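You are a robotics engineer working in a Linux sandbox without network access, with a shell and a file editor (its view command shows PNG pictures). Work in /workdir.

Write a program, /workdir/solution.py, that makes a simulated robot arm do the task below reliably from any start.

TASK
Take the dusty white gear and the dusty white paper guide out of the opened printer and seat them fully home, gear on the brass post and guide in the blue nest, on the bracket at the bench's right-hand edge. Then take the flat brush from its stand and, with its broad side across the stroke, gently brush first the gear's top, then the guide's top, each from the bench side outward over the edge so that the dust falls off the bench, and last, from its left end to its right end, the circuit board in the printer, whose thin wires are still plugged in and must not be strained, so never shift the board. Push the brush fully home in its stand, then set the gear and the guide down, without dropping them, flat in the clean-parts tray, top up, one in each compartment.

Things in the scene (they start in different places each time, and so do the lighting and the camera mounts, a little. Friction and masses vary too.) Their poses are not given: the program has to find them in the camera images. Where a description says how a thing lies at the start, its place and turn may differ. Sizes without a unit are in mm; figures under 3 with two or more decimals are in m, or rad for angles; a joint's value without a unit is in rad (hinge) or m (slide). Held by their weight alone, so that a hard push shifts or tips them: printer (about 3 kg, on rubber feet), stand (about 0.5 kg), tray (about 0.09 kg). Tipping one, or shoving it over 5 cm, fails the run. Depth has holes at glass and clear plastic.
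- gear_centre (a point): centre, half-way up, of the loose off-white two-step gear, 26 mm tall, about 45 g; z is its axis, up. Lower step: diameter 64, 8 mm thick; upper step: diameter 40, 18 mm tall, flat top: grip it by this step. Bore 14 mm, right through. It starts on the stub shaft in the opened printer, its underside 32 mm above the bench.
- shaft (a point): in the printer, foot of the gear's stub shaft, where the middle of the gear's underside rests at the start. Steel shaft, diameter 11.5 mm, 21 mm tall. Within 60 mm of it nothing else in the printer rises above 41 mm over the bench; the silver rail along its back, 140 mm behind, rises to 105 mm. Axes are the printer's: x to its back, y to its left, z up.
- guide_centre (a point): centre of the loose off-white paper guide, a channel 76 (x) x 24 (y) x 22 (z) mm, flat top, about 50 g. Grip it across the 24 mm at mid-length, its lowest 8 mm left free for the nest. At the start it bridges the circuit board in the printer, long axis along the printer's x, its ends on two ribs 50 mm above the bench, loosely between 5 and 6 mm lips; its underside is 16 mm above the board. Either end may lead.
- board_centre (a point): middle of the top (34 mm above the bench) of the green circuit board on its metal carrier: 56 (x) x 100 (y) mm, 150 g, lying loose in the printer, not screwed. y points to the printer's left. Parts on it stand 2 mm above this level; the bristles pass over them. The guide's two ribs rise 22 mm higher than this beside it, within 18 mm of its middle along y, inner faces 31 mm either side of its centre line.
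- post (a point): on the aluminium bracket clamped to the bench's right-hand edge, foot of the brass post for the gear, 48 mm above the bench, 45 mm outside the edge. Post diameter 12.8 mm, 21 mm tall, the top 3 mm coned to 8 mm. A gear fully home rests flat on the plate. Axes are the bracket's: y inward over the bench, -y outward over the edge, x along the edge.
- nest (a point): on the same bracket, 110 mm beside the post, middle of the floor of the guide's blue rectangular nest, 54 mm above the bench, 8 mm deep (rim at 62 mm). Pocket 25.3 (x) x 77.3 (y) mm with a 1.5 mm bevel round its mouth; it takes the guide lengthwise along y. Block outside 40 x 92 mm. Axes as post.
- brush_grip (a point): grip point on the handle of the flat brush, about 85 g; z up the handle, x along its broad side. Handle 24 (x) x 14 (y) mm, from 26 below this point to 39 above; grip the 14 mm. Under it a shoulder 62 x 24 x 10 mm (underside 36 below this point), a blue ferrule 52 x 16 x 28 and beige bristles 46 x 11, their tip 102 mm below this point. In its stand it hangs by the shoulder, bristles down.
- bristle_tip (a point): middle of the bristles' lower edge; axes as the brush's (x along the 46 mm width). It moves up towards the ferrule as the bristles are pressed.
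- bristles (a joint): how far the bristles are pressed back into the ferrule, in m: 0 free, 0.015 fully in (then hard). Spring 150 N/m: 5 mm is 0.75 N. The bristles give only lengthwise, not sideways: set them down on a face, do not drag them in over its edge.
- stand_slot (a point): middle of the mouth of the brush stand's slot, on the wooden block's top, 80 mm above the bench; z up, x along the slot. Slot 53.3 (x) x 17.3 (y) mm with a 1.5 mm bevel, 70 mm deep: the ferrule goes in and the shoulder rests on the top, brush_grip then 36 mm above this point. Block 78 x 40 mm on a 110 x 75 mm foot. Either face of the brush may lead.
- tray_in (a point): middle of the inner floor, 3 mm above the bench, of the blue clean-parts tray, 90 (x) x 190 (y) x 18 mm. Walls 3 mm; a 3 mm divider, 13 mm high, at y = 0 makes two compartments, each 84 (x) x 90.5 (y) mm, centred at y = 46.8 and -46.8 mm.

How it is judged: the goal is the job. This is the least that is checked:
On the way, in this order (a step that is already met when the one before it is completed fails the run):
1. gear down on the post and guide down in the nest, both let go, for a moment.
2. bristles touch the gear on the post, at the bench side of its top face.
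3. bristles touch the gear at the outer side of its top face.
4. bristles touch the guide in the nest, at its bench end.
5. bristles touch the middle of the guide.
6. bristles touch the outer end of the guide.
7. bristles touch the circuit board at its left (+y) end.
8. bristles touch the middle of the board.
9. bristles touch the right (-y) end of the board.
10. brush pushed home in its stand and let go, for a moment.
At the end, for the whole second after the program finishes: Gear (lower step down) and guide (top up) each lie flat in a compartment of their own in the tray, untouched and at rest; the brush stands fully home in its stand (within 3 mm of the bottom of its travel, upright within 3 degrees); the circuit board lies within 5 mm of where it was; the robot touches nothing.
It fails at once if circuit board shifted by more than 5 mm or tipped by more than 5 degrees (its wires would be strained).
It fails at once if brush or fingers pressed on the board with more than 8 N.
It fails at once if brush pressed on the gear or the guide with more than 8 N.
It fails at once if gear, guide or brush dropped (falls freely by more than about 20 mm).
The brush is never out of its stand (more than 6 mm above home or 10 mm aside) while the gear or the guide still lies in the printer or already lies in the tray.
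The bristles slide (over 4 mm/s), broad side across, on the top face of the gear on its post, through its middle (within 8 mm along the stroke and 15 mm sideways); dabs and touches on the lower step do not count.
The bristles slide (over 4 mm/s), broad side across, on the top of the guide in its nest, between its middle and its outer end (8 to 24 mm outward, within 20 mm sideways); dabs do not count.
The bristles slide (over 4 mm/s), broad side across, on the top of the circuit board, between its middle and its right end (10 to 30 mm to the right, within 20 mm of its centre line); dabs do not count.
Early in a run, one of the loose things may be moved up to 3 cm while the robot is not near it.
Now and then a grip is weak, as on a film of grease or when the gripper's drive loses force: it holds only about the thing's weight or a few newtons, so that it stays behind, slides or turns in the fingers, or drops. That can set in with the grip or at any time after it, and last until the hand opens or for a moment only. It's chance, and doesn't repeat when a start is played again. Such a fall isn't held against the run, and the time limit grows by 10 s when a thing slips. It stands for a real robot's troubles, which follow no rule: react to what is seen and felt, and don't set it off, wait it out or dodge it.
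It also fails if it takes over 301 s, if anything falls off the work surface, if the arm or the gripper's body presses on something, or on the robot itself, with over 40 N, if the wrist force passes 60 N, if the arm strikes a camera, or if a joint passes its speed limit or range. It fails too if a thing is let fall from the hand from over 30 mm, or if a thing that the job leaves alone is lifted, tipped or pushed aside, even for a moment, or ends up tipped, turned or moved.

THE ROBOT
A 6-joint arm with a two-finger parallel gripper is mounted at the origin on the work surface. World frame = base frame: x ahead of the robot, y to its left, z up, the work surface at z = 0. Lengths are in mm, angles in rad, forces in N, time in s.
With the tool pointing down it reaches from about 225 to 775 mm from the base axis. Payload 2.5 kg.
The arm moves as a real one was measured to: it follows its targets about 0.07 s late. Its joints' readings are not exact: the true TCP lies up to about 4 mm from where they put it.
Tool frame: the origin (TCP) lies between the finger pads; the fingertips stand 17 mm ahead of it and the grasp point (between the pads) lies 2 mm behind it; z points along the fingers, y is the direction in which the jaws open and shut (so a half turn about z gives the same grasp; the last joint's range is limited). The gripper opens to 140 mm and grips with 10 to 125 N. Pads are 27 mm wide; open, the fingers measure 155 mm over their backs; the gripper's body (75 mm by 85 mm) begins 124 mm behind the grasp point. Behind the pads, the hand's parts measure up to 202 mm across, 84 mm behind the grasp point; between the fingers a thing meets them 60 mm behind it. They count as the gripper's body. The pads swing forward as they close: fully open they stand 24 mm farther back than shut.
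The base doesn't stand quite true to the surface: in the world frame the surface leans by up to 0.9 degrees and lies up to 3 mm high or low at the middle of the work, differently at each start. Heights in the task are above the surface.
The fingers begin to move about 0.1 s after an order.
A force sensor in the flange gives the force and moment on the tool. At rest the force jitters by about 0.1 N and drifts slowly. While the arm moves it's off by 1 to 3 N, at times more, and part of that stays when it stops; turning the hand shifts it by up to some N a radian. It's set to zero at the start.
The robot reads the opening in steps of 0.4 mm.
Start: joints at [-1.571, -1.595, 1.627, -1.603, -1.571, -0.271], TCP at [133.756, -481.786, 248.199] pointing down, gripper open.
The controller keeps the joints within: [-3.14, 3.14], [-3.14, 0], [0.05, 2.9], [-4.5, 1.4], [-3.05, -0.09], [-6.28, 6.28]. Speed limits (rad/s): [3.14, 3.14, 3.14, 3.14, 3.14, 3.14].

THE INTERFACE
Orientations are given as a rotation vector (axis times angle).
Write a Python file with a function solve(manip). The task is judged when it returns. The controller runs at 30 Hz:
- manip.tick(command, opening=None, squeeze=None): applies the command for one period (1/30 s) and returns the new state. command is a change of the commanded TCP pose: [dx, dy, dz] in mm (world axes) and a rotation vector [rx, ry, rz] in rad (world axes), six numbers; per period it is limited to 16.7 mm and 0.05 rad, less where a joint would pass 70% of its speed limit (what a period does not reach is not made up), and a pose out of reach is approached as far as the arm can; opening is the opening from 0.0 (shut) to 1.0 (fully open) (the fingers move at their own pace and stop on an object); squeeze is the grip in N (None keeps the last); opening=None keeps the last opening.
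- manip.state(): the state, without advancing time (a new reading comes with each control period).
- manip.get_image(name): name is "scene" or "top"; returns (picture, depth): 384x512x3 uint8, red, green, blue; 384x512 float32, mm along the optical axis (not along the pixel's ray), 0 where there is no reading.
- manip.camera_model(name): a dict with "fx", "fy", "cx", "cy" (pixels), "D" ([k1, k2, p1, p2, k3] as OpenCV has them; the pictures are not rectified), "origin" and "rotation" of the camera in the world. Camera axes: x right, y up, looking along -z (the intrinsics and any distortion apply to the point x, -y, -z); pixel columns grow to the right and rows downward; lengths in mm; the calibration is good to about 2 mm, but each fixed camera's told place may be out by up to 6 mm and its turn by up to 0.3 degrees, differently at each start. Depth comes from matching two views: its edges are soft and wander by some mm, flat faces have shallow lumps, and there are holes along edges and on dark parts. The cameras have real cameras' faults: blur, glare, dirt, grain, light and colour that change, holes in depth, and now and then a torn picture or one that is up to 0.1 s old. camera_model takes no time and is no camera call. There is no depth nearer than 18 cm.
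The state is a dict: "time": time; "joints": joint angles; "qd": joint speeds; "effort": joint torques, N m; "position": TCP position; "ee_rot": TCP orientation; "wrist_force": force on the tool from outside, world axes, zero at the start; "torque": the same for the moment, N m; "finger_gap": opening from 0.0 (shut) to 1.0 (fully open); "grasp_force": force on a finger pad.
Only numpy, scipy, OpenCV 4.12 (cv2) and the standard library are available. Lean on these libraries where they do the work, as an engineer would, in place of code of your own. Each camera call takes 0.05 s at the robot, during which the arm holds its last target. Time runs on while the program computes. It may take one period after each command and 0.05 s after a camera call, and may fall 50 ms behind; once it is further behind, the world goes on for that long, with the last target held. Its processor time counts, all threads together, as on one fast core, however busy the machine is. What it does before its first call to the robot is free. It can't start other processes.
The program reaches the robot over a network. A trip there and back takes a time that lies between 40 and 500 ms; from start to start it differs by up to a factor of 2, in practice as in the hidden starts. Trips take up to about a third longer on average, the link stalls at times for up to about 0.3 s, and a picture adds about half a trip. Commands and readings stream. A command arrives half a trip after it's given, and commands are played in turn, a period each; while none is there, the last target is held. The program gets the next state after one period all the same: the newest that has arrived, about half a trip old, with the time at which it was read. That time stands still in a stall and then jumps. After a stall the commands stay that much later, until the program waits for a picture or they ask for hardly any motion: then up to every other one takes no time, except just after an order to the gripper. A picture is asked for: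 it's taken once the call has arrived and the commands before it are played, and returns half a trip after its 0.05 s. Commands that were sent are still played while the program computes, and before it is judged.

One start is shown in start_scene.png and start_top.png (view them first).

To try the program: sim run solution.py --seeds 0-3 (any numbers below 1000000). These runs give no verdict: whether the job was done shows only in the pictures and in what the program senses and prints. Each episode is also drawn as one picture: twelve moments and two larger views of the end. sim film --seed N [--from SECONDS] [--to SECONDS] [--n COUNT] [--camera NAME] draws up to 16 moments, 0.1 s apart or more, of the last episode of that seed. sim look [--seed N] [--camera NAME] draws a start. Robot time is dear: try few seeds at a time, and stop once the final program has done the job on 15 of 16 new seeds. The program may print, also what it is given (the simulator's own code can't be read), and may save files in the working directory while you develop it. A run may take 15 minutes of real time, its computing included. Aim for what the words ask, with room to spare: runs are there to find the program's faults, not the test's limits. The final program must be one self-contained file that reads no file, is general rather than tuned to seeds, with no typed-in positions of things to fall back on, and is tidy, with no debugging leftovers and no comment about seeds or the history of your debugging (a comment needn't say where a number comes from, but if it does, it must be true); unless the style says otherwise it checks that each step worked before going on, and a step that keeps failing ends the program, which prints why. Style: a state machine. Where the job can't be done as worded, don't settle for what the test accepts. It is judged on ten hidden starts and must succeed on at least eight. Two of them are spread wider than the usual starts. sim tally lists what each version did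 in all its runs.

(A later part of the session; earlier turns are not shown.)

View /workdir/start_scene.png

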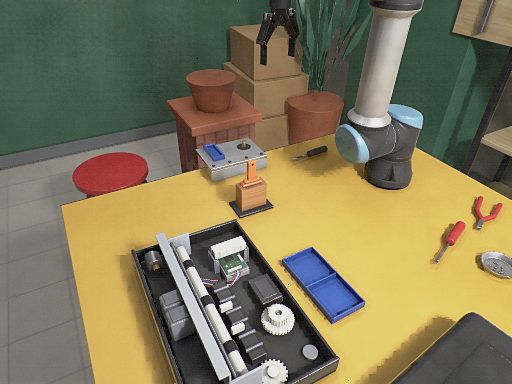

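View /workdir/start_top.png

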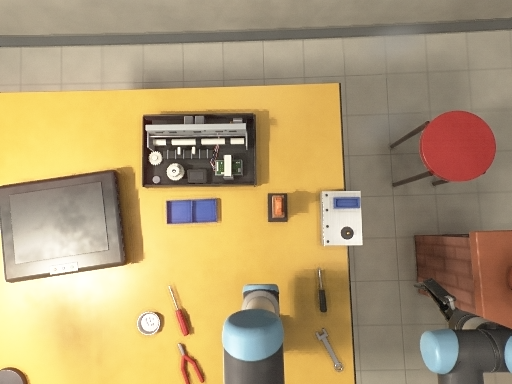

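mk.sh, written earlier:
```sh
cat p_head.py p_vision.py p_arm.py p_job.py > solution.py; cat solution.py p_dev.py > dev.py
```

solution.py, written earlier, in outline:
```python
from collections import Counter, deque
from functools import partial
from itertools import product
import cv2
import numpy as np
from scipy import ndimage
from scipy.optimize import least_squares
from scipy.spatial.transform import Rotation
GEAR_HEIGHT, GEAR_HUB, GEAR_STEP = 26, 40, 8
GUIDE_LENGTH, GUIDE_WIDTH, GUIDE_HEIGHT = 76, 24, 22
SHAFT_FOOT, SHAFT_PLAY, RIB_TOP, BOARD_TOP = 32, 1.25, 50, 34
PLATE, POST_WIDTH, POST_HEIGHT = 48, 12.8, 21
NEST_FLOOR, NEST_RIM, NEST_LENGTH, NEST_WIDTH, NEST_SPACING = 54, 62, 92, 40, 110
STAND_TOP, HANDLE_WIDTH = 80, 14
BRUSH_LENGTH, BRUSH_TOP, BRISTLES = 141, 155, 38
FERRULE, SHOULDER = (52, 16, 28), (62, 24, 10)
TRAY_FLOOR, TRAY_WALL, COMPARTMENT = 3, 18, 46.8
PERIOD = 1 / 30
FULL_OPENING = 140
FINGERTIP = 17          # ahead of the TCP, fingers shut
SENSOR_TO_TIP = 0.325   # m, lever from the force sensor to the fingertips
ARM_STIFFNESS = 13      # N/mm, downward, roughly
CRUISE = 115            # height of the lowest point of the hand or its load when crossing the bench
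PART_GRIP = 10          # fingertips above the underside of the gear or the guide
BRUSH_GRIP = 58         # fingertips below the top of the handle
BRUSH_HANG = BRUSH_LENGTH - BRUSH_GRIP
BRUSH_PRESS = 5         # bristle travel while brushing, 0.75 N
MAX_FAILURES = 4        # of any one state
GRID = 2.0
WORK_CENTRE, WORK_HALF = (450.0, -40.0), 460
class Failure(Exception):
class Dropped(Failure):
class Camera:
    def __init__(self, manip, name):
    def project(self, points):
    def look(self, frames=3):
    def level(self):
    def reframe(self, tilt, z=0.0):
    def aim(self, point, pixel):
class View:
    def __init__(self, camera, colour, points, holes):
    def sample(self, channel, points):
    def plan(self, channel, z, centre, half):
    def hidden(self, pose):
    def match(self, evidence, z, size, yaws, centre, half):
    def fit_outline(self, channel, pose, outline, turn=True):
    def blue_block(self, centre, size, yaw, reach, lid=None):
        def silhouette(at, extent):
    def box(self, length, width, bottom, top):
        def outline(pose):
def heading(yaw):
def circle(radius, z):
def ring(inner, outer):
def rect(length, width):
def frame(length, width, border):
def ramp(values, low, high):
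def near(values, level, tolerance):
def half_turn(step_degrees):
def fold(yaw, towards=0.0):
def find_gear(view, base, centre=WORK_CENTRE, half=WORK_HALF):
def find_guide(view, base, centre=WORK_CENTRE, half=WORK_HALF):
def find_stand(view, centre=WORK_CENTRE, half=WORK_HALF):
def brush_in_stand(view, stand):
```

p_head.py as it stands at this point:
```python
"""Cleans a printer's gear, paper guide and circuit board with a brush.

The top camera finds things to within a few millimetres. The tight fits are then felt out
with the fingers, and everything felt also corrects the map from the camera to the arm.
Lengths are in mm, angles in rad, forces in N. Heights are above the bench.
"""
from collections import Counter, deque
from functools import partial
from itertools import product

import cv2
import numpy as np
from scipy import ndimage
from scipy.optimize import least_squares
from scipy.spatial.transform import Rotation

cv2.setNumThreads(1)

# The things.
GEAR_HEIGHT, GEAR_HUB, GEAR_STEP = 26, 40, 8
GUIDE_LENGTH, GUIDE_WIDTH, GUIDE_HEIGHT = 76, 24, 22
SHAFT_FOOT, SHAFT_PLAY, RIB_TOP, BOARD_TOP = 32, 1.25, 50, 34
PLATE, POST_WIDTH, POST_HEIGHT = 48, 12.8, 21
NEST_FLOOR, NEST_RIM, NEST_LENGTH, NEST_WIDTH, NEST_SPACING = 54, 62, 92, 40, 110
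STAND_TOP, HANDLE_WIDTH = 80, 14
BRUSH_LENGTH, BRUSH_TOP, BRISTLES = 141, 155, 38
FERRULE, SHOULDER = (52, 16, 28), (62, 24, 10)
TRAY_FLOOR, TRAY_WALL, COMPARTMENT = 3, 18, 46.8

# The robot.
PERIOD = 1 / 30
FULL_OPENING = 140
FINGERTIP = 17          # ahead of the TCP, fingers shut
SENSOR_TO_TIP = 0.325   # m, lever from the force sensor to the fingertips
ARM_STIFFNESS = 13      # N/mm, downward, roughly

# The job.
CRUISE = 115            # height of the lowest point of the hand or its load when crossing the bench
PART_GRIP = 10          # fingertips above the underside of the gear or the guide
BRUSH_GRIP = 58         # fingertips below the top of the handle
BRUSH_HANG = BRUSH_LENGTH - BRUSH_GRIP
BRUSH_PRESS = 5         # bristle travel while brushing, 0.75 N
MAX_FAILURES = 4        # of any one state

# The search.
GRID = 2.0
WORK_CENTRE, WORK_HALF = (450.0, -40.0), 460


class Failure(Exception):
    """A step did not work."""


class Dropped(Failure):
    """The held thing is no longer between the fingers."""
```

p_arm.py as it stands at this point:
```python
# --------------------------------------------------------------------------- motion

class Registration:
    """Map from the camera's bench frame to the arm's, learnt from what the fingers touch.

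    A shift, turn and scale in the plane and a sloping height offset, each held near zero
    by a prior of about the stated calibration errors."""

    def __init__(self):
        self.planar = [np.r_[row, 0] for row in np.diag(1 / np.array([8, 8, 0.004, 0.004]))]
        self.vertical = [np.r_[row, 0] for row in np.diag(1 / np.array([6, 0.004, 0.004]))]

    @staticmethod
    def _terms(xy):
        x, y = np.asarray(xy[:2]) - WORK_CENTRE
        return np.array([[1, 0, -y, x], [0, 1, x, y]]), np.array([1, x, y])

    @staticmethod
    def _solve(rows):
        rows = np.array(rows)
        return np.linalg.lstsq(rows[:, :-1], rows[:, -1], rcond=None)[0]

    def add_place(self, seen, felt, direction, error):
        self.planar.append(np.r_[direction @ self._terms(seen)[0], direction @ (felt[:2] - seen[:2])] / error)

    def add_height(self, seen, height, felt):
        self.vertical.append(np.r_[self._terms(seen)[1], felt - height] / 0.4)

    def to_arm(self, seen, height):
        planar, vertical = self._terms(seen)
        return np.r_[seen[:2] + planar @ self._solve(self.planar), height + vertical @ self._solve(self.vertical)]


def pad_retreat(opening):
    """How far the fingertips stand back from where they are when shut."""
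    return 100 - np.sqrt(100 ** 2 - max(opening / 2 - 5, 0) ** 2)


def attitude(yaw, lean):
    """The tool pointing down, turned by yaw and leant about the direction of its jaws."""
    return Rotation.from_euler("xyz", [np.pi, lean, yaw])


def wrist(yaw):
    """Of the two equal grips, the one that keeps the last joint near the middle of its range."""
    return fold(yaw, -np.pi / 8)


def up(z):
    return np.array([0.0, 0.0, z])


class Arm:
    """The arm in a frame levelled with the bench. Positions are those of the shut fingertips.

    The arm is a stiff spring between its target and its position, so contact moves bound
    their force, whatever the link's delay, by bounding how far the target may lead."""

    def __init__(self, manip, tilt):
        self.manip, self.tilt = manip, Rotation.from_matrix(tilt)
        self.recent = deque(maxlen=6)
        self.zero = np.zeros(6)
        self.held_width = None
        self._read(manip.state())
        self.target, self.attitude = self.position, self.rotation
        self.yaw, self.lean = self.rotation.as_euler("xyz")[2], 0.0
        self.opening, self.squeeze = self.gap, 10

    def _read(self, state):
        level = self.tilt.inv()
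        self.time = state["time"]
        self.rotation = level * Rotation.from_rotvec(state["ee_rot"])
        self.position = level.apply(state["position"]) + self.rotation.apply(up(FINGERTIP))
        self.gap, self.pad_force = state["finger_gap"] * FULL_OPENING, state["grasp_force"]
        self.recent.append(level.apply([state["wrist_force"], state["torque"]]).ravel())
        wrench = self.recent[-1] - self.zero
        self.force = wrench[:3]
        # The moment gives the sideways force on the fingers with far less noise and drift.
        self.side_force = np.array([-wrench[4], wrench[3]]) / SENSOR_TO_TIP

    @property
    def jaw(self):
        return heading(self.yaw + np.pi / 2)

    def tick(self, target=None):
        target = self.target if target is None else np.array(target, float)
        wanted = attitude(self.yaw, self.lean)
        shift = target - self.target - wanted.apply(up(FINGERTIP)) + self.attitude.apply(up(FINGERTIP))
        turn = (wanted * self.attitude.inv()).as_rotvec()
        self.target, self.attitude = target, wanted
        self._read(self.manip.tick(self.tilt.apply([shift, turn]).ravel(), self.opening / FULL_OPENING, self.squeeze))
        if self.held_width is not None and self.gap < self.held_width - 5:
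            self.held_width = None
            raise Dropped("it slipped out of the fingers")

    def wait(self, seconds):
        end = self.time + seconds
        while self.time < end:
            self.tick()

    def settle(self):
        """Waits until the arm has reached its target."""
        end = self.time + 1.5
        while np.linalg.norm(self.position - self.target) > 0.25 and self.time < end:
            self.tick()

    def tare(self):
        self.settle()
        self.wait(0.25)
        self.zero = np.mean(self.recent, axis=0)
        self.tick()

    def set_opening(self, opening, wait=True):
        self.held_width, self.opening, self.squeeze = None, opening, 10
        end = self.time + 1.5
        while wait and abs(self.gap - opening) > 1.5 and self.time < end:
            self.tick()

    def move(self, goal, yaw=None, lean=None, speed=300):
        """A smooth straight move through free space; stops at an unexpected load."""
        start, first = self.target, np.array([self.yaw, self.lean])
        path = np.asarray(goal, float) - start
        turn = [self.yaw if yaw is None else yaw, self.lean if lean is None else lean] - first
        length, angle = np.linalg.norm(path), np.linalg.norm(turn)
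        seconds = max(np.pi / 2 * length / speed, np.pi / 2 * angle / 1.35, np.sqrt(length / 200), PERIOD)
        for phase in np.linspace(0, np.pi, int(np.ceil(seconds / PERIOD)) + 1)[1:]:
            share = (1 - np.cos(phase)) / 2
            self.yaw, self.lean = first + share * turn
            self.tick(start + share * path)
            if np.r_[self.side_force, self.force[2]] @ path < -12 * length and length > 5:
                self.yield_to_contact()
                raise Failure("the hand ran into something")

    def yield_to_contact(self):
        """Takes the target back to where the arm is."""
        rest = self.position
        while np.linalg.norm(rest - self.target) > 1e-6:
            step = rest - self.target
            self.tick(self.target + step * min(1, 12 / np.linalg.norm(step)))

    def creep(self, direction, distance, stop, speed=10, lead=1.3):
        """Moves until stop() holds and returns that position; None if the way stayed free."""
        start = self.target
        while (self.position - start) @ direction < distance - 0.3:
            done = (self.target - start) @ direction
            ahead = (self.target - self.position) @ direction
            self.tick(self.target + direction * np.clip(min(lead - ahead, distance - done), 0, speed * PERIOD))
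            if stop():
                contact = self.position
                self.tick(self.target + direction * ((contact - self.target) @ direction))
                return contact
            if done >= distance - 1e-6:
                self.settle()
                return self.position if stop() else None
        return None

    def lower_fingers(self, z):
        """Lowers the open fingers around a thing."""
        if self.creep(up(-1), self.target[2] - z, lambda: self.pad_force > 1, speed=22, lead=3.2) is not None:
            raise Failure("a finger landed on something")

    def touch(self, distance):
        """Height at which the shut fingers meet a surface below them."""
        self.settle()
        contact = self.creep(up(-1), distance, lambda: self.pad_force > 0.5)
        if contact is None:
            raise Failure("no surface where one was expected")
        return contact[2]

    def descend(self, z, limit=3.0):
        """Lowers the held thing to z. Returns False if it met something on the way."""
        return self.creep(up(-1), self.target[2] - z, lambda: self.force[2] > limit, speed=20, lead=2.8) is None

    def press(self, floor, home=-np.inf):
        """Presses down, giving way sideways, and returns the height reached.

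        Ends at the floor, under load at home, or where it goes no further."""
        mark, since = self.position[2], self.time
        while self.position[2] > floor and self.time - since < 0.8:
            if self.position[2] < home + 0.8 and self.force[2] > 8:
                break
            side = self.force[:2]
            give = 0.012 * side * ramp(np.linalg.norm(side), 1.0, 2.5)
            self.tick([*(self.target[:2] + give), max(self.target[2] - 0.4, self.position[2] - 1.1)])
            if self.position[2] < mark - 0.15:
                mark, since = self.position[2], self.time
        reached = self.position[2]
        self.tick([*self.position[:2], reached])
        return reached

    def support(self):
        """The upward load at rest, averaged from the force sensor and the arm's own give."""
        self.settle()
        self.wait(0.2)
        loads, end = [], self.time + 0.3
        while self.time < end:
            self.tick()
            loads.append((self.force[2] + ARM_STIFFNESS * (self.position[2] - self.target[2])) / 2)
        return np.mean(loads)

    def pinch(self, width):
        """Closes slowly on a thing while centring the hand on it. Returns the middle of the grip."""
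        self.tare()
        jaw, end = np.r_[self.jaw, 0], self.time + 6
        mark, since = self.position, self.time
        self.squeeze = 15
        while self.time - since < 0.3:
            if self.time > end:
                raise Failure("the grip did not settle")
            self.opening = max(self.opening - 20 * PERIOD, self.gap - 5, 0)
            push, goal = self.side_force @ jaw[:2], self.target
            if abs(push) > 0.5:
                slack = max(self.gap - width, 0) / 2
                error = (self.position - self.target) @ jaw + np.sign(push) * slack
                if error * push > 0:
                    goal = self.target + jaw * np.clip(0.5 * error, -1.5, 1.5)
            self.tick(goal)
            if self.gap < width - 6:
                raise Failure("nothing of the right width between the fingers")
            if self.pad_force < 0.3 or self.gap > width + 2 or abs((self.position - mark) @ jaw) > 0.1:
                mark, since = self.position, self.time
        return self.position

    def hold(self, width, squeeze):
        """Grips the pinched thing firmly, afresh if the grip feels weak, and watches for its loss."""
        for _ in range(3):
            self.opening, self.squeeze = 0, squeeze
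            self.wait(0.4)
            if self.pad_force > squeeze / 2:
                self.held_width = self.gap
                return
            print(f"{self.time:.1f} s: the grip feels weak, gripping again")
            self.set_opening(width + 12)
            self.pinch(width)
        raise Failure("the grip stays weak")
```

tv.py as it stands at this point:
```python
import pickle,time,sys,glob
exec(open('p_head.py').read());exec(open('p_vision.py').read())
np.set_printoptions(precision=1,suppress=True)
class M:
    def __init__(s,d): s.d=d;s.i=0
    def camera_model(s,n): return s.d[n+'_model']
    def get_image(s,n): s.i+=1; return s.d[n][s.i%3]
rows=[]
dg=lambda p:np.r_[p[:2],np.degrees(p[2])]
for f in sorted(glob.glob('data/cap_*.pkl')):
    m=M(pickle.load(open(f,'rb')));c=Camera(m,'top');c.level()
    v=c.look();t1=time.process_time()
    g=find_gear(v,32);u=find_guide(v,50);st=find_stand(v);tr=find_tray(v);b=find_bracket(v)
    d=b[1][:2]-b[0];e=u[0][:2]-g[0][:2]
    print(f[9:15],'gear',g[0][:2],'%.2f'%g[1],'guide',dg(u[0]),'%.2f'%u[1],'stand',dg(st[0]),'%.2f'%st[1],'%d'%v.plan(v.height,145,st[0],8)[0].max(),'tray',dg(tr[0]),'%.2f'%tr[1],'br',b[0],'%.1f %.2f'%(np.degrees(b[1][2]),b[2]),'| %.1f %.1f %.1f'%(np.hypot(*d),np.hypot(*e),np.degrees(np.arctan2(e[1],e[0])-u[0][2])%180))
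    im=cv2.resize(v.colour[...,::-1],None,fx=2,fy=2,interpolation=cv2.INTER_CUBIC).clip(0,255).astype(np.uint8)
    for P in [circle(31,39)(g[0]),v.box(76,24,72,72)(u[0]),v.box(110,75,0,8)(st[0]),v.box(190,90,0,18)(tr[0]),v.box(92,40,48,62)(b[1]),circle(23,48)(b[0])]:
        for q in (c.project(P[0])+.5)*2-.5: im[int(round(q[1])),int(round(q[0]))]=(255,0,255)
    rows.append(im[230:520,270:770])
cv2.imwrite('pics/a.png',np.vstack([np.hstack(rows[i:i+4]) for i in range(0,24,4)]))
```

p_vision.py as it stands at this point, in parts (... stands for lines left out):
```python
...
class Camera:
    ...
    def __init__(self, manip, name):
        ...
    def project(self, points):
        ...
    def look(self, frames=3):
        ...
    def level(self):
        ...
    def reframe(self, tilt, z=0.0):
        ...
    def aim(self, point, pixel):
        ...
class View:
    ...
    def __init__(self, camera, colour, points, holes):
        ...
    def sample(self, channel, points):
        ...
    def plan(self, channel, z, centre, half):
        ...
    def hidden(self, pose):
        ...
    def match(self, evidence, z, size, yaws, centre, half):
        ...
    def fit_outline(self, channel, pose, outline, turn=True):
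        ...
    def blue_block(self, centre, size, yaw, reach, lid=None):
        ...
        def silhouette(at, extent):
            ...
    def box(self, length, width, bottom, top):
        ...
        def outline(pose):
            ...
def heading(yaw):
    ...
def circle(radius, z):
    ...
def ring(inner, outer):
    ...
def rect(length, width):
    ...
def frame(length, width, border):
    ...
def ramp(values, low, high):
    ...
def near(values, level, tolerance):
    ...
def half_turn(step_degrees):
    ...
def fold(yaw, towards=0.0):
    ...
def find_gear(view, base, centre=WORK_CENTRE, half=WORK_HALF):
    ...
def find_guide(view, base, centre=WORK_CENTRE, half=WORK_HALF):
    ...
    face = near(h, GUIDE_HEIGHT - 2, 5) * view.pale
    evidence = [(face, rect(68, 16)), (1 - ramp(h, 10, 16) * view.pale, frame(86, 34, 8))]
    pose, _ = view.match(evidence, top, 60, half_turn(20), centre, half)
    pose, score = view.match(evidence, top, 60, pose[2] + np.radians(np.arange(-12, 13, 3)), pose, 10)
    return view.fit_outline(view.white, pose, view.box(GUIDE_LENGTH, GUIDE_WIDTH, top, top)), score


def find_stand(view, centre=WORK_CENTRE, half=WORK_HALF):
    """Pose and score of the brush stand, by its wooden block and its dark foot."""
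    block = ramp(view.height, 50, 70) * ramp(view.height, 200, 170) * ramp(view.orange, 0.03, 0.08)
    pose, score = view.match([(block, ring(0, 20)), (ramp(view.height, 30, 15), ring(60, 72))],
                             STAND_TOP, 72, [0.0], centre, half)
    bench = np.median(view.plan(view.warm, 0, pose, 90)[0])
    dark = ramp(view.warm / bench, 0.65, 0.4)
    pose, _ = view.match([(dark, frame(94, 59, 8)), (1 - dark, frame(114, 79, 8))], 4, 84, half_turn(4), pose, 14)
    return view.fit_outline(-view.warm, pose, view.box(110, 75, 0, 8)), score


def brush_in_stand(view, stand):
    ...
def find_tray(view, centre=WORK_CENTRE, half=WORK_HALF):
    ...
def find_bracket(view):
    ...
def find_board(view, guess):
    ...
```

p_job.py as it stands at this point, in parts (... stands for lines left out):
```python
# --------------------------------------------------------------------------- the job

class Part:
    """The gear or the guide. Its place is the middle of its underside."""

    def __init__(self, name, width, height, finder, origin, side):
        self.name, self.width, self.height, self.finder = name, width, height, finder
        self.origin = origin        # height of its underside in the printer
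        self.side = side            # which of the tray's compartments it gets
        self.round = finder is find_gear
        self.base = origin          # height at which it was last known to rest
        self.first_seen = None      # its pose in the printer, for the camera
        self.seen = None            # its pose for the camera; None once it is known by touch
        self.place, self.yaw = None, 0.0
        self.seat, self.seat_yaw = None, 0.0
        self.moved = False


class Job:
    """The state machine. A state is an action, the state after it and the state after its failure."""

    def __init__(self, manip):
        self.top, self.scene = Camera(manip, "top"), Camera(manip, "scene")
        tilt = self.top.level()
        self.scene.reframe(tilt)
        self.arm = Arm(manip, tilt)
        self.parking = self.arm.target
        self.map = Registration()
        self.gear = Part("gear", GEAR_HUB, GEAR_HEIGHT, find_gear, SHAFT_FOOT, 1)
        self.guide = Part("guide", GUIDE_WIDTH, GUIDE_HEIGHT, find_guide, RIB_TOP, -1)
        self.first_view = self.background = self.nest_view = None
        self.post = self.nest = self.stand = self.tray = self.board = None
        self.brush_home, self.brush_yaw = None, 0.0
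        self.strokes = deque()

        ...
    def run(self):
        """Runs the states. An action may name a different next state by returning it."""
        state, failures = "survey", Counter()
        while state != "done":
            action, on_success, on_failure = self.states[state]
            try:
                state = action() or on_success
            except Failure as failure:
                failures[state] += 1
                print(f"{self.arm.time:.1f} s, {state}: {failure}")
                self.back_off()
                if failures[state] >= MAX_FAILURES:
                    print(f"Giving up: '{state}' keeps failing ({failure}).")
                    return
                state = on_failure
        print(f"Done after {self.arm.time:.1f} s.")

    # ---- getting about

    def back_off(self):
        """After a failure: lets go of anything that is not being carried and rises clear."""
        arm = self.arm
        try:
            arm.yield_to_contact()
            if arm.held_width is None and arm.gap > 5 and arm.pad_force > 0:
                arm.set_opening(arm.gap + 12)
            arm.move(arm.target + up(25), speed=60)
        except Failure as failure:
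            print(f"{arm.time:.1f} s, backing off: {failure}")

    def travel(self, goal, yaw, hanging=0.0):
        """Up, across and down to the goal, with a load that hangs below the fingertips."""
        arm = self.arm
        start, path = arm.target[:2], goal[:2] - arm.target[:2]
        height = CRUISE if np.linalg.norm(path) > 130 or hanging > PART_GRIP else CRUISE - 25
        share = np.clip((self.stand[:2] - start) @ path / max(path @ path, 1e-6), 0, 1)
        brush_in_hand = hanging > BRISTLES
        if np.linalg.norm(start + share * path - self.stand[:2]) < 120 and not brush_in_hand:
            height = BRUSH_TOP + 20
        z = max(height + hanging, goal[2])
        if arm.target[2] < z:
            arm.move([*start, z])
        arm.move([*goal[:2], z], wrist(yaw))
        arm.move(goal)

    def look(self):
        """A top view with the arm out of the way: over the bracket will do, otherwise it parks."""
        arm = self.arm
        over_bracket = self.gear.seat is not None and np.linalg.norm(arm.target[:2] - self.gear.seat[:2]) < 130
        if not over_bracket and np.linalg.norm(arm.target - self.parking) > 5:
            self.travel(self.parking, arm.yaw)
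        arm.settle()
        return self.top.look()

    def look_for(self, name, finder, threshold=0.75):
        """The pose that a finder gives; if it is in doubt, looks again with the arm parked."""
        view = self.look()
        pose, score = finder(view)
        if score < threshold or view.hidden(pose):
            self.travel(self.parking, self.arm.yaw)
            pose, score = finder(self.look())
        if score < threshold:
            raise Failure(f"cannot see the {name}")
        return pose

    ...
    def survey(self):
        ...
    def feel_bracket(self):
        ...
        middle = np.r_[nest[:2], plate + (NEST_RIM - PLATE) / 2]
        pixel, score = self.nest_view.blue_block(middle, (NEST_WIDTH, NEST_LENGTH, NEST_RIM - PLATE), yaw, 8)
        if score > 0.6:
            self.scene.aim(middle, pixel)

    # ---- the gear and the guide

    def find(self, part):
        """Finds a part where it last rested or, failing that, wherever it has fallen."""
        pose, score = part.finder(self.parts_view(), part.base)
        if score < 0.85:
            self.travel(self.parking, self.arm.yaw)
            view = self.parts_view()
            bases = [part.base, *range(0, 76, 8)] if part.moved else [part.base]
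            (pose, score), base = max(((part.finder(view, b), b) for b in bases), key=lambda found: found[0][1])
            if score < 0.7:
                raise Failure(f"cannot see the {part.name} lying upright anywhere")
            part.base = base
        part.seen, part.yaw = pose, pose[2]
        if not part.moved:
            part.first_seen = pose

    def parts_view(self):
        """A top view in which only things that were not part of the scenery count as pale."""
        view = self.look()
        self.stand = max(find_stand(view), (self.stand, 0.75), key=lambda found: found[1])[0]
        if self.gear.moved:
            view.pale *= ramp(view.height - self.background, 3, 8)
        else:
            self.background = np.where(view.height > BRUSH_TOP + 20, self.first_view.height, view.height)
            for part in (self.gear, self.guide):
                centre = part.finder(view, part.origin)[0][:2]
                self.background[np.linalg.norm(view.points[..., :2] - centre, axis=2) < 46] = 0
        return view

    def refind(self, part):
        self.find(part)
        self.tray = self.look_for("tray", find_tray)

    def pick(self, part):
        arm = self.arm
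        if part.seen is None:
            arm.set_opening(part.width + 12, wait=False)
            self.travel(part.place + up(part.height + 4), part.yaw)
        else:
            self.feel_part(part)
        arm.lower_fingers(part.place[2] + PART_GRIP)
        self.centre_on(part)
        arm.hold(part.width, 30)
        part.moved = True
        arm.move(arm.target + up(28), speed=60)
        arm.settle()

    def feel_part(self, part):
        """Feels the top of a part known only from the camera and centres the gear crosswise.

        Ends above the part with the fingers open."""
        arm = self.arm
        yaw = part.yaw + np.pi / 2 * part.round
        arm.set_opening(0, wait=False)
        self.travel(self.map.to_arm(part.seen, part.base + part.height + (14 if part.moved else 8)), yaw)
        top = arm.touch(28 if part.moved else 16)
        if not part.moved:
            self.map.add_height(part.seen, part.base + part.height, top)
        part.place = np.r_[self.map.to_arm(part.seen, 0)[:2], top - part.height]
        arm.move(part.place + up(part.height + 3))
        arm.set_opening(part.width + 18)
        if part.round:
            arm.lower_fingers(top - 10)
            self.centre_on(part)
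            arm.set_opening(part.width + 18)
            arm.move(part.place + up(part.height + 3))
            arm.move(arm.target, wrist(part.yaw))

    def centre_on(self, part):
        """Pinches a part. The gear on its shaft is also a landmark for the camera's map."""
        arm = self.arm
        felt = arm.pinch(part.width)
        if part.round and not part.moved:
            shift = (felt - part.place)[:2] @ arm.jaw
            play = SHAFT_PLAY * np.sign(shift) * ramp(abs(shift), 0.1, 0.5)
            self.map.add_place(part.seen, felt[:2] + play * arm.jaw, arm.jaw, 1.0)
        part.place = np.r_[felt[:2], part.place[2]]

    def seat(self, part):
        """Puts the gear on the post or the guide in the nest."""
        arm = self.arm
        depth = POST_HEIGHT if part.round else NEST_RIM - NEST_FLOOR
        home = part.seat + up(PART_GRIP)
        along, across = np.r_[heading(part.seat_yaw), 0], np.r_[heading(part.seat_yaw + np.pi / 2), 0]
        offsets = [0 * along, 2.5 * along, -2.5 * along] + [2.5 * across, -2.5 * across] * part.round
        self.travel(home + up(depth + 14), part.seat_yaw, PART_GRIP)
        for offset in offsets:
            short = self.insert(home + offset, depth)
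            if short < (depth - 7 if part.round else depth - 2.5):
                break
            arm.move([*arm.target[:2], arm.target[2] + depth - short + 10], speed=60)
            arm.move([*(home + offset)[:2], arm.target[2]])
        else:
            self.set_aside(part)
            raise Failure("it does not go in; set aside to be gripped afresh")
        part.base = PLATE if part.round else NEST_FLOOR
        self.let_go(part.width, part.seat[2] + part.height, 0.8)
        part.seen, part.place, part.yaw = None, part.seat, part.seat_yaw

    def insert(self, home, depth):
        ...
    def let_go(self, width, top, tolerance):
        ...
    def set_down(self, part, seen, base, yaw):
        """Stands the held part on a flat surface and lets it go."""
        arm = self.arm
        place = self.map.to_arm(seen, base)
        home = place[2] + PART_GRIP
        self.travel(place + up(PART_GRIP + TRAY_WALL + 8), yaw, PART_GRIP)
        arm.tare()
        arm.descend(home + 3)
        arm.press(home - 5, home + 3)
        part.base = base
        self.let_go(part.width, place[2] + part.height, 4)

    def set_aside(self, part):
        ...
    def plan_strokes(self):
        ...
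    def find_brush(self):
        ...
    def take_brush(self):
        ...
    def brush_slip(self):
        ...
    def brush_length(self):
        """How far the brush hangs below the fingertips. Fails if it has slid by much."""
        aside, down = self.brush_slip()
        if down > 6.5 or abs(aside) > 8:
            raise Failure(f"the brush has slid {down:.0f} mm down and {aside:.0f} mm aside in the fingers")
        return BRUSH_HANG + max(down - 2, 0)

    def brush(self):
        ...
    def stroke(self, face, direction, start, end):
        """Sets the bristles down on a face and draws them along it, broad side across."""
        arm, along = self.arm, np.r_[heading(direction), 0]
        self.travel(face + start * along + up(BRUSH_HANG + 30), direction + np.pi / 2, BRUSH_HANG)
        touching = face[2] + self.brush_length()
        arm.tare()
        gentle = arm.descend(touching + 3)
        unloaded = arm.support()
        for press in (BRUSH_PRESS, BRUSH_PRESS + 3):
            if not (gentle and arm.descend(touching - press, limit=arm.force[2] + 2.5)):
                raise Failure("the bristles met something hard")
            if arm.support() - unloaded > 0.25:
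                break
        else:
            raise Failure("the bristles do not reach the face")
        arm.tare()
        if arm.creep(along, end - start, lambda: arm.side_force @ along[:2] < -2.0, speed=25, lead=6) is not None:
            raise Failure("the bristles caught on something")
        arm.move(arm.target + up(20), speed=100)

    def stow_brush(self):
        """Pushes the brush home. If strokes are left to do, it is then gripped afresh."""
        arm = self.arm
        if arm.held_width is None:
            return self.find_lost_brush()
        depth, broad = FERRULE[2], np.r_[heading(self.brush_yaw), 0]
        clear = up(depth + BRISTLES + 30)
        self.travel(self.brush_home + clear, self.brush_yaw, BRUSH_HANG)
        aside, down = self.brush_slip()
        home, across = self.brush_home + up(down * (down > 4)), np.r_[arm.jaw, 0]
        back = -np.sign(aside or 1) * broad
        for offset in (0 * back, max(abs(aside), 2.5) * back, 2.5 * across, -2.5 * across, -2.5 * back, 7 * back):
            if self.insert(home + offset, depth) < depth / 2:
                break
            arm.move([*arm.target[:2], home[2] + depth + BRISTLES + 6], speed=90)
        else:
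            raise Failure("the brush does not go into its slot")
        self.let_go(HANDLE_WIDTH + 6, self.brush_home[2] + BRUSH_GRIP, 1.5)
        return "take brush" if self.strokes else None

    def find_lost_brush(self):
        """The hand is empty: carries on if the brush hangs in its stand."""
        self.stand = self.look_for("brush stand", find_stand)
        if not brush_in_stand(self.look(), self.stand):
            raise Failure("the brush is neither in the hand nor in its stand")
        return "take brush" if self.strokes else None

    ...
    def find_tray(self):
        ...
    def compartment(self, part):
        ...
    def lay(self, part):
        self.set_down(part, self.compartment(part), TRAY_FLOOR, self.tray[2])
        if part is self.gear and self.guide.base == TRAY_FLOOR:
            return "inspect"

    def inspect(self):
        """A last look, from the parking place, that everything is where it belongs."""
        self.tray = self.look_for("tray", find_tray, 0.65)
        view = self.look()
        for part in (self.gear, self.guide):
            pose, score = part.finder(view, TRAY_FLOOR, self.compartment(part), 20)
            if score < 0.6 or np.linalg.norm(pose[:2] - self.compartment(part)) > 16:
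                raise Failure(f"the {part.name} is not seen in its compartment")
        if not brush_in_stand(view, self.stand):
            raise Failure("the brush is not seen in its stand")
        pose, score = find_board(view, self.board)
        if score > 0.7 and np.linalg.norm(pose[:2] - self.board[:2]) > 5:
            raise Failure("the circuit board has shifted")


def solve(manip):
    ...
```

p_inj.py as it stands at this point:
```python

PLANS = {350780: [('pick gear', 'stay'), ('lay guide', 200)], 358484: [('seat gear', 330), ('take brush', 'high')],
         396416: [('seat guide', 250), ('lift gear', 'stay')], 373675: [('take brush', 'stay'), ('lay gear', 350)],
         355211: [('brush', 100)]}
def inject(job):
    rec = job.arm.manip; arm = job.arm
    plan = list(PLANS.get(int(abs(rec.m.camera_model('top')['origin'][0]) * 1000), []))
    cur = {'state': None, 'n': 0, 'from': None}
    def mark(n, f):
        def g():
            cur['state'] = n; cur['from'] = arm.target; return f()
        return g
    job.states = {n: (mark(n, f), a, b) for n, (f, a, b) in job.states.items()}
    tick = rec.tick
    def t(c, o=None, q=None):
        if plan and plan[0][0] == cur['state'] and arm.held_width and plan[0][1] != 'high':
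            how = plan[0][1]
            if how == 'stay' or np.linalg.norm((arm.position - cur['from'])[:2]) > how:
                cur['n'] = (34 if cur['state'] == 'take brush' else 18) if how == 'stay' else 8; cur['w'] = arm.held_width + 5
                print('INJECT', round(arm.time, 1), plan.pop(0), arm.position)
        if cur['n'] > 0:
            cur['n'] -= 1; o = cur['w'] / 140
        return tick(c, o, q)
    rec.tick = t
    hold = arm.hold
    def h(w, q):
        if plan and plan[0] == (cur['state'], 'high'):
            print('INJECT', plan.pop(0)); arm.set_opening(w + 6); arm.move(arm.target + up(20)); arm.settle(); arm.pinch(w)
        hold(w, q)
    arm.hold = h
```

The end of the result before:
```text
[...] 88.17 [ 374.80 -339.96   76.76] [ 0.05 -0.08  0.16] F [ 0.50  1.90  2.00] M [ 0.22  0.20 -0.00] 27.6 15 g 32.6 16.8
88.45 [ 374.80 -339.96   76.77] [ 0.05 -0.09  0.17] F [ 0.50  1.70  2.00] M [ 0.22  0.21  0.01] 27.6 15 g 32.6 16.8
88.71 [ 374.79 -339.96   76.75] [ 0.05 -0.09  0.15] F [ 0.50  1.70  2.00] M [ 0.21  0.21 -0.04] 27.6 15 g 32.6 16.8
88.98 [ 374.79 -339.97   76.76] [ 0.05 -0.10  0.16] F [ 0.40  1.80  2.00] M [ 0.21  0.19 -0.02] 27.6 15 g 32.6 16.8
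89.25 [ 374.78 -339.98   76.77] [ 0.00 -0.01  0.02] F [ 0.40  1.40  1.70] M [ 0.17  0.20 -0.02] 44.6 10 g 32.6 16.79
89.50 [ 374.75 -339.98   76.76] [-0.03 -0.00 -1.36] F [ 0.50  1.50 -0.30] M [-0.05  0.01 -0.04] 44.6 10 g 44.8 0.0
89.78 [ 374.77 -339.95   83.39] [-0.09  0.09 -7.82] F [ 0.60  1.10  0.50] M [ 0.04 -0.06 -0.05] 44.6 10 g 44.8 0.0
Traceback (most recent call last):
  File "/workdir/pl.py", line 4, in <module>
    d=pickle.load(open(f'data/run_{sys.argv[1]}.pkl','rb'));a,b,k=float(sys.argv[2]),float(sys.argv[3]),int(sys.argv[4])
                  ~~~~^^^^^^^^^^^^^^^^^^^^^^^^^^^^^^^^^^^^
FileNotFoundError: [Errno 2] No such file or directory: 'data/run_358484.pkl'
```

```bash
cd /workdir; python3 - <<'E'
def rep(s,a,b):
    assert s.count(a)==1,(s.count(a),a)
    return s.replace(a,b)
def between(s,a,b,new):
    i=s.index(a);j=s.index(b,i);return s[:i]+new+s[j:]
s=open('p_head.py').read()
s=rep(s,'''    """A step did not work."""


class Dropped(Failure):
    """The held thing is no longer between the fingers."""
''','''    """A step did not work. It may name the state that puts it right."""

    def __init__(self, reason, remedy=None):
        super().__init__(reason)
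        self.remedy = remedy
''')
s=between(s,"CRUISE =","PART_GRIP","""CRUISE = 95             # height of the fingertips, or of the part they hold, when crossing the bench
HANDLE_CLEARANCE = 85   # from the brush in its stand, when passing it at that height
""")
open('p_head.py','w').write(s)

s=open('p_arm.py').read()
s=between(s,"def attitude(","def wrist",'''def attitude(yaw):
    """The tool pointing straight down, turned by yaw."""
    return Rotation.from_euler("xz", [np.pi, yaw])


''')
s=rep(s,'''self.yaw, self.lean = self.rotation.as_euler("xyz")[2], 0.0''','''self.yaw = self.rotation.as_euler("xyz")[2]''')
s=rep(s,"attitude(self.yaw, self.lean)","attitude(self.yaw)")
s=rep(s,'raise Dropped(','raise Failure(')
s=rep(s,'''        self.time = state["time"]
''','''        self.time, self.moving = state["time"], np.abs(state["qd"]).max() > 0.01
''')
s=rep(s,'''    def tick(self, target=None):
''','''    @property
    def holding(self):
        return self.held_width is not None

    @property
    def weak(self):
        return self.pad_force < self.squeeze / 2

    def tick(self, target=None):
        """Commands one period and takes the newest reading."""
''')
s=rep(s,"if self.held_width is not None and self.gap <","if self.holding and self.gap <")
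s=rep(s,"if self.pad_force > squeeze / 2:","if not self.weak:")
s=between(s,"    def settle(","    def tare",'''    def settle(self):
        """Waits until the arm has reached its target."""
        end = self.time + 1.5
        while np.linalg.norm(self.position - self.target) > 0.25 and self.time < end:
            self.tick()
        if self.time >= end and not self.moving and np.linalg.norm(self.load) < 4:
            self.target = self.position  # the controller cut a command short

''')
s=rep(s,"/ SENSOR_TO_TIP\n","/ SENSOR_TO_TIP\n        self.load = np.r_[self.side_force, self.force[2]]\n")
s=between(s,"    def move(","    def yield_to",'''    def move(self, goal, yaw=None, speed=300):
        """A smooth straight move through free space; stops at an unexpected load."""
        start, first_yaw = self.target, self.yaw
        path, turn = np.asarray(goal, float) - start, 0.0 if yaw is None else yaw - first_yaw
        length = np.linalg.norm(path)
        seconds = max(np.pi / 2 * length / speed, np.pi / 2 * abs(turn) / 1.35, np.sqrt(length / 200), PERIOD)
        if self.holding and self.weak:
            seconds *= 1.6
        for phase in np.linspace(0, np.pi, int(np.ceil(seconds / PERIOD)) + 1)[1:]:
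            share = (1 - np.cos(phase)) / 2
            self.yaw = first_yaw + share * turn
            self.tick(start + share * path)
            if length > 5 and self.load @ path < -12 * length:
                self.yield_to_contact()
                raise Failure("the hand ran into something")

''')
s=rep(s,"self.time + 6","self.time + 8")
s=rep(s,'''raise Failure("the grip did not settle")''','''raise Failure(f"the grip did not settle, at an opening of {self.gap:.0f} mm")''')
open('p_arm.py','w').write(s)

s=open('p_vision.py').read()
s=rep(s,'''def find_stand(''','''def clearest_grip(view, gear, base):
    """The yaw at which the fingers have most room either side of the gear."""
    along, across = np.meshgrid(np.r_[-64:-26:3, 27:65:3], np.arange(-18, 19, 3))
    allowed = base + PART_GRIP + 1.2 * np.maximum(np.abs(along) - 40, 0)

    def crowding(yaw):
        xy = gear[:2] + along[..., None] * heading(yaw + np.pi / 2) + across[..., None] * heading(yaw)
        height = view.sample(view.height, np.dstack([xy, allowed]))
        return np.maximum(height - allowed, 0).mean() + 0.05 * abs(yaw)

    return min(half_turn(15), key=crowding)


def find_stand(''')
open('p_vision.py','w').write(s)

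s=open('p_job.py').read()
s=between(s,"class Part:","class Job:",'''class Part:
    """The gear or the guide. Its place and its seat are the middle of its underside, for the arm."""

    def __init__(self, name, width, height, finder, origin, side):
        self.name, self.width, self.height, self.finder = name, width, height, finder
        self.round = finder is find_gear
        self.origin = origin        # height of its underside in the printer
        self.side = side            # which of the tray's compartments it gets
        self.base = origin          # height at which it last rested
        self.first_seen = None      # its pose in the printer, for the camera
        self.seen = None            # where it last rested, for the camera
        self.place, self.yaw = None, 0.0
        self.seat, self.seat_yaw = None, 0.0
        self.moved = self.seated = self.laid = False


def passing_distance(route, point):
    """How close a chain of straight moves comes to a point."""
    distances = []
    for start, end in zip(route, route[1:]):
        path = end - start
        share = np.clip((point - start) @ path / max(path @ path, 1e-6), 0, 1)
        distances.append(np.linalg.norm(start + share * path - point))
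    return min(distances)


''')
s=between(s,'''                self.back_off()
''',"        print(f\"Done",'''                if failures[state] >= MAX_FAILURES:
                    print(f"Giving up: '{state}' keeps failing ({failure}).")
                    self.back_off()
                    return
                if not self.back_off():
                    print("Giving up: the hand cannot get clear.")
                    return
                state = failure.remedy or on_failure
''')
s=between(s,"    def back_off","    def look(self)",'''    def back_off(self):
        """After a failure: lets go of anything that is not being carried and rises clear."""
        arm = self.arm
        for _ in range(2):
            try:
                arm.yield_to_contact()
                if not arm.holding and arm.gap > 5 and arm.opening < arm.gap - 2:
                    arm.set_opening(arm.gap + 8)
                arm.move([*arm.target[:2], max(arm.target[2] + 25, CRUISE - 20)], speed=40)
                return True
            except Failure as failure:
                print(f"{arm.time:.1f} s, backing off: {failure}")
        return False

    def travel(self, goal, yaw, hanging=0.0):
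        """Up, across and down to the goal, with a load that hangs below the fingertips."""
        arm, handle = self.arm, self.stand[:2]
        route, height = [arm.target[:2], goal[:2]], CRUISE
        if hanging > BRISTLES:
            height += 20  # the brush is in the hand, and could slide
        elif passing_distance(route, handle) < HANDLE_CLEARANCE:
            path = route[1] - route[0]
            aside = 1.5 * HANDLE_CLEARANCE * heading(np.arctan2(path[1], path[0]) + np.pi / 2)
            detours = [[route[0], via, route[1]] for via in (handle + aside, handle - aside)]
            detours = [d for d in detours if passing_distance(d, handle) > HANDLE_CLEARANCE
                       and passing_distance(d, np.zeros(2)) > 300 and np.linalg.norm(d[1]) < 700]
            if detours:
                route = min(detours, key=lambda d: np.linalg.norm(np.diff(d, axis=0), axis=1).sum())
            else:
                height = BRUSH_TOP + 20
        z = max(self.map.to_arm(goal, height + hanging)[2], goal[2])
        if arm.target[2] < z:
            arm.move([*route[0], z])
        for point in route[1:]:
            arm.move([*point, z], wrist(yaw))
        arm.move(goal)

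''')
s=between(s,"    def find(self, part)","    def centre_on",'''    def find(self, part):
        """Finds a part where it last rested or, failing that, wherever it has fallen."""
        if self.arm.holding:
            return f"seat {part.name}"
        view, base = self.parts_view(part), part.base
        pose, score = part.finder(view, base)
        if score < 0.85 or view.hidden(pose):
            self.park()
            view = self.parts_view(part)
            bases = [base, *range(0, 76, 8)] if part.moved else [base]
            (pose, score), base = max(((part.finder(view, b), b) for b in bases), key=lambda found: found[0][1])
            if score < (0.78 if part.moved else 0.7):
                raise Failure(f"cannot see the {part.name} lying upright anywhere")
        part.seen, part.base, part.yaw, part.seated = pose, base, pose[2], False
        if not part.moved:
            part.first_seen = pose
        elif part.round:
            part.yaw = clearest_grip(view, pose, base)
        return None

    def parts_view(self, part):
        """A top view in which neither the scenery nor the other part counts as pale."""
        view = self.look()
        stand, score = find_stand(view)
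        if score > 0.75:
            self.stand = stand

        def around(pose):
            return np.linalg.norm(view.points[..., :2] - pose[:2], axis=2) < 46

        if self.gear.moved:
            view.pale *= ramp(view.height - self.background, 3, 8)
            other = self.guide if part is self.gear else self.gear
            if other.moved:
                view.pale[around(other.seen)] = 0
        else:
            self.background = np.where(view.height > BRUSH_TOP + 20, self.first_view.height, view.height)
            for each in (self.gear, self.guide):
                self.background[around(each.finder(view, each.origin)[0])] = 0
        return view

    def refind(self, part):
        if self.arm.holding:
            return f"lay {part.name}"
        self.find(part)
        self.tray = self.look_for("tray", find_tray)
        return None

    def pick(self, part):
        arm = self.arm
        if part.seated:
            arm.set_opening(part.width + 12, wait=False)
            self.travel(part.place + up(part.height + 4), part.yaw)
        else:
            self.feel_part(part)
        arm.lower_fingers(part.place[2] + PART_GRIP)
        self.centre_on(part)
        arm.hold(part.width, 30)
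        part.moved, part.seated, part.laid = True, False, False
        arm.move(arm.target + up(28), speed=60)
        arm.settle()

    def feel_part(self, part):
        """Feels the top of a part known only from the camera. Ends above it with the fingers open.

        The gear on its shaft is also pinched crosswise, as the camera's map is still rough there."""
        arm, crosswise = self.arm, part.round and not part.moved
        doubt = 14 if part.moved else 8
        arm.set_opening(0, wait=False)
        self.travel(self.map.to_arm(part.seen, part.base + part.height + doubt), part.yaw + np.pi / 2 * crosswise)
        top = arm.touch(2 * doubt)
        if not part.moved:
            self.map.add_height(part.seen, part.base + part.height, top)
        part.place = np.r_[self.map.to_arm(part.seen, 0)[:2], top - part.height]
        arm.move(part.place + up(part.height + 3))
        arm.set_opening(part.width + (20 if crosswise else 13))
        if crosswise:
            arm.lower_fingers(top - 10)
            self.centre_on(part)
            arm.set_opening(part.width + 20)
            arm.move(part.place + up(part.height + 3))
            arm.move(arm.target, wrist(part.yaw))

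''')
s=s.replace("self.travel(self.parking, arm.yaw)","self.park()").replace("self.travel(self.parking, self.arm.yaw)","self.park()")
s=rep(s,"    def look(self)",'''    def park(self):
        if np.linalg.norm(self.arm.target - self.parking) > 5:
            self.travel(self.parking, self.arm.yaw)

    def look(self)''')
s=rep(s,"        if not over_bracket and np.linalg.norm(arm.target - self.parking) > 5:","        if not over_bracket:")
s=rep(s,"            arm.move([*(home + offset)[:2], arm.target[2]])\n","")
s=rep(s,'''        part.seen, part.place, part.yaw = None, part.seat, part.seat_yaw
''','''        part.seen = self.post if part.round else self.nest
        part.place, part.yaw, part.seated = part.seat, part.seat_yaw, True
''')
s=rep(s,"        part.base = base\n","        part.seen, part.base = seen, base\n")
s=rep(s,'''        aside, down = self.brush_slip()
        if down > 6.5''','''        if self.arm.weak:
            raise Failure("the grip on the brush has gone weak")
        aside, down = self.brush_slip()
        if down > 6.5''')
s=between(s,"        gentle = arm.descend","            if arm.support() - unloaded",'''        self.lower_bristles(touching + 3)
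        unloaded = arm.support()
        for press in (BRUSH_PRESS, BRUSH_PRESS + 3):
            self.lower_bristles(touching - press)
''')
s=rep(s,"    def stow_brush",'''    def lower_bristles(self, z):
        """A jolt on the way down is checked at rest, where the force reading is truer."""
        for _ in range(4):
            if self.arm.descend(z, limit=self.arm.force[2] + 2.2):
                return
            if self.arm.support() > 1.6:
                break
        raise Failure("the bristles met something hard")

    def stow_brush''')
s=rep(s,"        if arm.held_width is None:\n            return self.find_lost","        if not arm.holding:\n            return self.find_lost")
s=rep(s,'''            raise Failure("the brush is neither in the hand nor in its stand")
        return "take brush" if self.strokes else None''','''            raise Failure("the brush is neither in the hand nor in its stand")
        return "take brush"''')
s=rep(s,'''        if part is self.gear and self.guide.base == TRAY_FLOOR:
            return "inspect"
''','''        part.laid = True
        return "inspect" if self.guide.laid else None
''')
s=rep(s,'''is not seen in its compartment")''','''is not seen in its compartment", f"refind {part.name}")''')
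open('p_job.py','w').write(s)
s=open('p_inj.py').read()
s=between(s,"PLANS","def inject","""PLANS = {358484: [('seat gear', 330), ('take brush', 'high')], 396416: [('seat guide', 250), ('lift gear', 'stay')],
         355211: [('seat gear', 120), ('lift guide', 'stay')], 364950: [('pick guide', 'stay'), ('lay gear', 150)]}
""")
open('p_inj.py','w').write(s)
E
sh mk.sh; cat dev.py p_inj.py > inj.py; python3 -c "import solution"; time sim run inj.py --seeds 12,13,15,16
```

```text
seed 12: ran (235.37 s, 4.32 s of it while the program computed)
  peaks (forces smoothed over 0.04 s; joint_speed as a share of its limit): {'wrist_N': 30.4, 'joint_speed': 0.43}
  printed:
    run_358484
     24.8 feel bracket: touch 23.9 | pinch -0.4 | pinch -6.8 | pinch -0.7 | off [-0.7 -6.8 -5.9] yaw -2.4 seen -2.1
     44.2 pick gear: touch 10.3 | pinch 0.1 | pinch 1.2
    INJECT 46.5 ('seat gear', 330) [ 498.8 -106.4   99.2]
    47.2 s, seat gear: it slipped out of the fingers
     63.8 pick gear: touch 13.9 | pinch -0.1
     71.9 seat gear: ins 0.4 [ 0.3 -0.3] | touch 3.5
     82.3 pick guide: touch 8.0 | pinch -0.0
     90.2 seat guide: ins -0.0 [0.2 0.1] | touch 3.9
     90.4 plan strokes: board [-1.1 -1. ] 0.87 | board-guide [-1.1 -1.  -1.7]
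    INJECT ('take brush', 'high')
    108.4 s: the brush's ferrule is not clearly seen; going by touch alone
    108.4 take brush: touch 7.0 | pinch 0.0 | pinch 0.0 | slip [0. 0.]
    112.1 brush: slip [ 0.2 21. ]
    112.1 s, brush: the brush has slid 21 mm down and 0 mm aside in the fingers
    116.8 s: the brush's ferrule is not clearly seen; going by touch alone
    143.0 stow brush: slip [0. 0.] | ins 20.0 [0.4 0.2] | ins 47.5 [0.8 0.1] | ins 47.8 [0.6 0.1] | ins 47.9 [0.5 0.1] | ins 47.5 [0.3 0.1] | ins 47.6 [0.8 0.1]
    143.0 s, stow brush: the brush does not go into its slot
    145.3 s: the brush's ferrule is not clearly seen; going by touch alone
    172.3 stow brush: slip [0. 0.] | ins 47.5 [ 0.2 -0.1] | ins 20.0 [0.4 0.1] | ins 47.8 [0.6 0.1] | ins 47.9 [0.7 0.1] | ins 47.5 [0.7 0.1] | ins 47.7 [0.5 0.2]
    172.3 s, stow brush: the brush does not go into its slot
    174.7 s: the brush's ferrule is not clearly seen; going by touch alone
    201.7 stow brush: slip [0. 0.] | ins 47.5 [ 0.4 -0. ] | ins 20.0 [0.4 0.1] | ins 47.8 [ 0.5 -0.1] | ins 47.9 [0.5 0.1] | ins 47.5 [ 0.4 -0.1] | ins 47.7 [0.6 0.1]
    201.7 s, stow brush: the brush does not go into its slot
    204.0 s: the brush's ferrule is not clearly seen; going by touch alone
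    232.8 stow brush: slip [0. 0.] | ins 47.5 [0.3 0.1] | ins 20.0 [0.4 0. ] | ins 47.9 [ 0.7 -0. ] | ins 47.9 [0.5 0.1] | ins 47.6 [ 0.5 -0.1] | ins 47.6 [0.7 0.1]
    232.8 s, stow brush: the brush does not go into its slot
    Giving up: 'stow brush' keeps failing (the brush does not go into its slot).
seed 13: ran (160.64 s, 6.75 s of it while the program computed)
  peaks (forces smoothed over 0.04 s; joint_speed as a share of its limit): {'wrist_N': 22.78, 'joint_speed': 0.53}
  printed:
    run_396416
     25.2 feel bracket: touch 17.0 | pinch -5.7 | pinch -3.3 | pinch -1.2 | off [-5.7 -3.3  1. ] yaw -0.3 seen 0.4
     43.9 pick gear: touch 8.7 | pinch 0.7 | pinch -0.7
     54.1 seat gear: ins 0.5 [ 0.1 -0.3] | touch 3.5
     64.6 pick guide: touch 8.0 | pinch -0.0
    INJECT 66.8 ('seat guide', 250) [ 663.4 -106.   105.8]
    67.4 s, seat guide: it slipped out of the fingers
     86.2 pick guide: touch 12.8 | pinch 0.0
     96.9 seat guide: ins 1.9 [ 0.3 -0. ] | touch 3.0
    96.9 s, seat guide: it lies +1.7 mm from its proper height
    112.6 pick guide: touch 14.2 | pinch 0.0
    132.7 seat guide: ins 9.1 [ 0.4 -0.1] | ins 9.0 [ 0.1 -0.2] | ins 9.3 [ 0.5 -0.3] | touch 5.5
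    132.7 s, seat guide: it does not go in; set aside to be gripped afresh
    149.0 pick guide: touch 12.5 | pinch 0.0
    158.2 seat guide: ins 1.8 [ 0.2 -0.3] | touch 2.9
    158.2 s, seat guide: it lies +1.7 mm from its proper height
    Giving up: 'seat guide' keeps failing (it lies +1.7 mm from its proper height).
seed 15: ran (70.13 s, 7.22 s of it while the program computed)
  peaks (forces smoothed over 0.04 s; joint_speed as a share of its limit): {'wrist_N': 15.71, 'joint_speed': 0.43}
  printed:
    run_355211
     26.8 feel bracket: touch 21.9 | pinch -1.7 | pinch -4.4 | pinch -0.3 | off [-1.4 -4.4 -3.9] yaw 2.8 seen 3.0
     45.3 pick gear: touch 9.3 | pinch 1.6 | pinch 0.0
    INJECT 46.7 ('seat gear', 120) [611.9 146.9 101.1]
    47.3 s, seat gear: it slipped out of the fingers
    53.1 s, find gear: cannot see the gear lying upright anywhere
    57.2 s, find gear: cannot see the gear lying upright anywhere
    61.2 s, find gear: cannot see the gear lying upright anywhere
    65.3 s, find gear: cannot see the gear lying upright anywhere
    Giving up: 'find gear' keeps failing (cannot see the gear lying upright anywhere).
seed 16: ran (213.06 s, 6.52 s of it while the program computed)
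  peaks (forces smoothed over 0.04 s; joint_speed as a share of its limit): {'wrist_N': 22.25, 'joint_speed': 0.65}
  printed:
    run_364950
     24.5 feel bracket: touch 17.3 | pinch 2.5 | pinch 3.8 | pinch -3.3 | off [2.5 3.8 0.7] yaw -1.7 seen 0.0
     42.8 pick gear: touch 5.6 | pinch 0.0 | pinch -0.1
     53.2 seat gear: ins 0.1 [ 0.2 -0.3] | touch 3.9
    INJECT 62.3 ('pick guide', 'stay') [523.6  91.6  62.5]
     63.2 pick guide: touch 7.9 | pinch -0.2
    63.2 s, pick guide: it slipped out of the fingers
     81.0 pick guide: touch 13.9 | pinch -0.3
     90.1 seat guide: ins -0.0 [ 0.1 -0.1] | touch 4.0
     90.2 plan strokes: board [-1.3 -1.9] 0.86 | board-guide [-1.3 -1.9 -1.9]
    105.5 take brush: touch 7.2 | pinch -0.0 | slip [ 0.7 -0.2]
    136.9 brush: slip [ 1.6 -0.4] | sup -0.65 | sup 0.57 | slip [ 1.5 -0.4] | sup -1.09 | sup 0.05 | slip [0.6 1.9] | sup -0.49 | sup 0.26
    151.6 stow brush: slip [2.2 0.2] | ins -0.0 [ 0.2 -0.1] | touch 4.6
    159.5 lift gear: pinch 0.0
    INJECT 161.3 ('lay gear', 150) [ 351.8 -199.8  107.7]
    161.9 s, lay gear: it slipped out of the fingers
    178.8 lift gear: touch 13.7 | pinch -0.1
    187.4 lay gear: touch 7.0
    195.9 lift guide: pinch 0.0
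    205.0 lay guide: touch 6.9
    209.7 inspect: board [ 0.3 -1.3] 0.86
    Done after 209.7 s.
seed 12 drawn, picture: /workdir/pics/film_51_12.png
seed 13 drawn, picture: /workdir/pics/film_51_13.png
seed 15 drawn, picture: /workdir/pics/film_51_15.png
seed 16 drawn, picture: /workdir/pics/film_51_16.png
4 run

real	6m33.452s
user	0m0.031s
sys	0m0.008s
```

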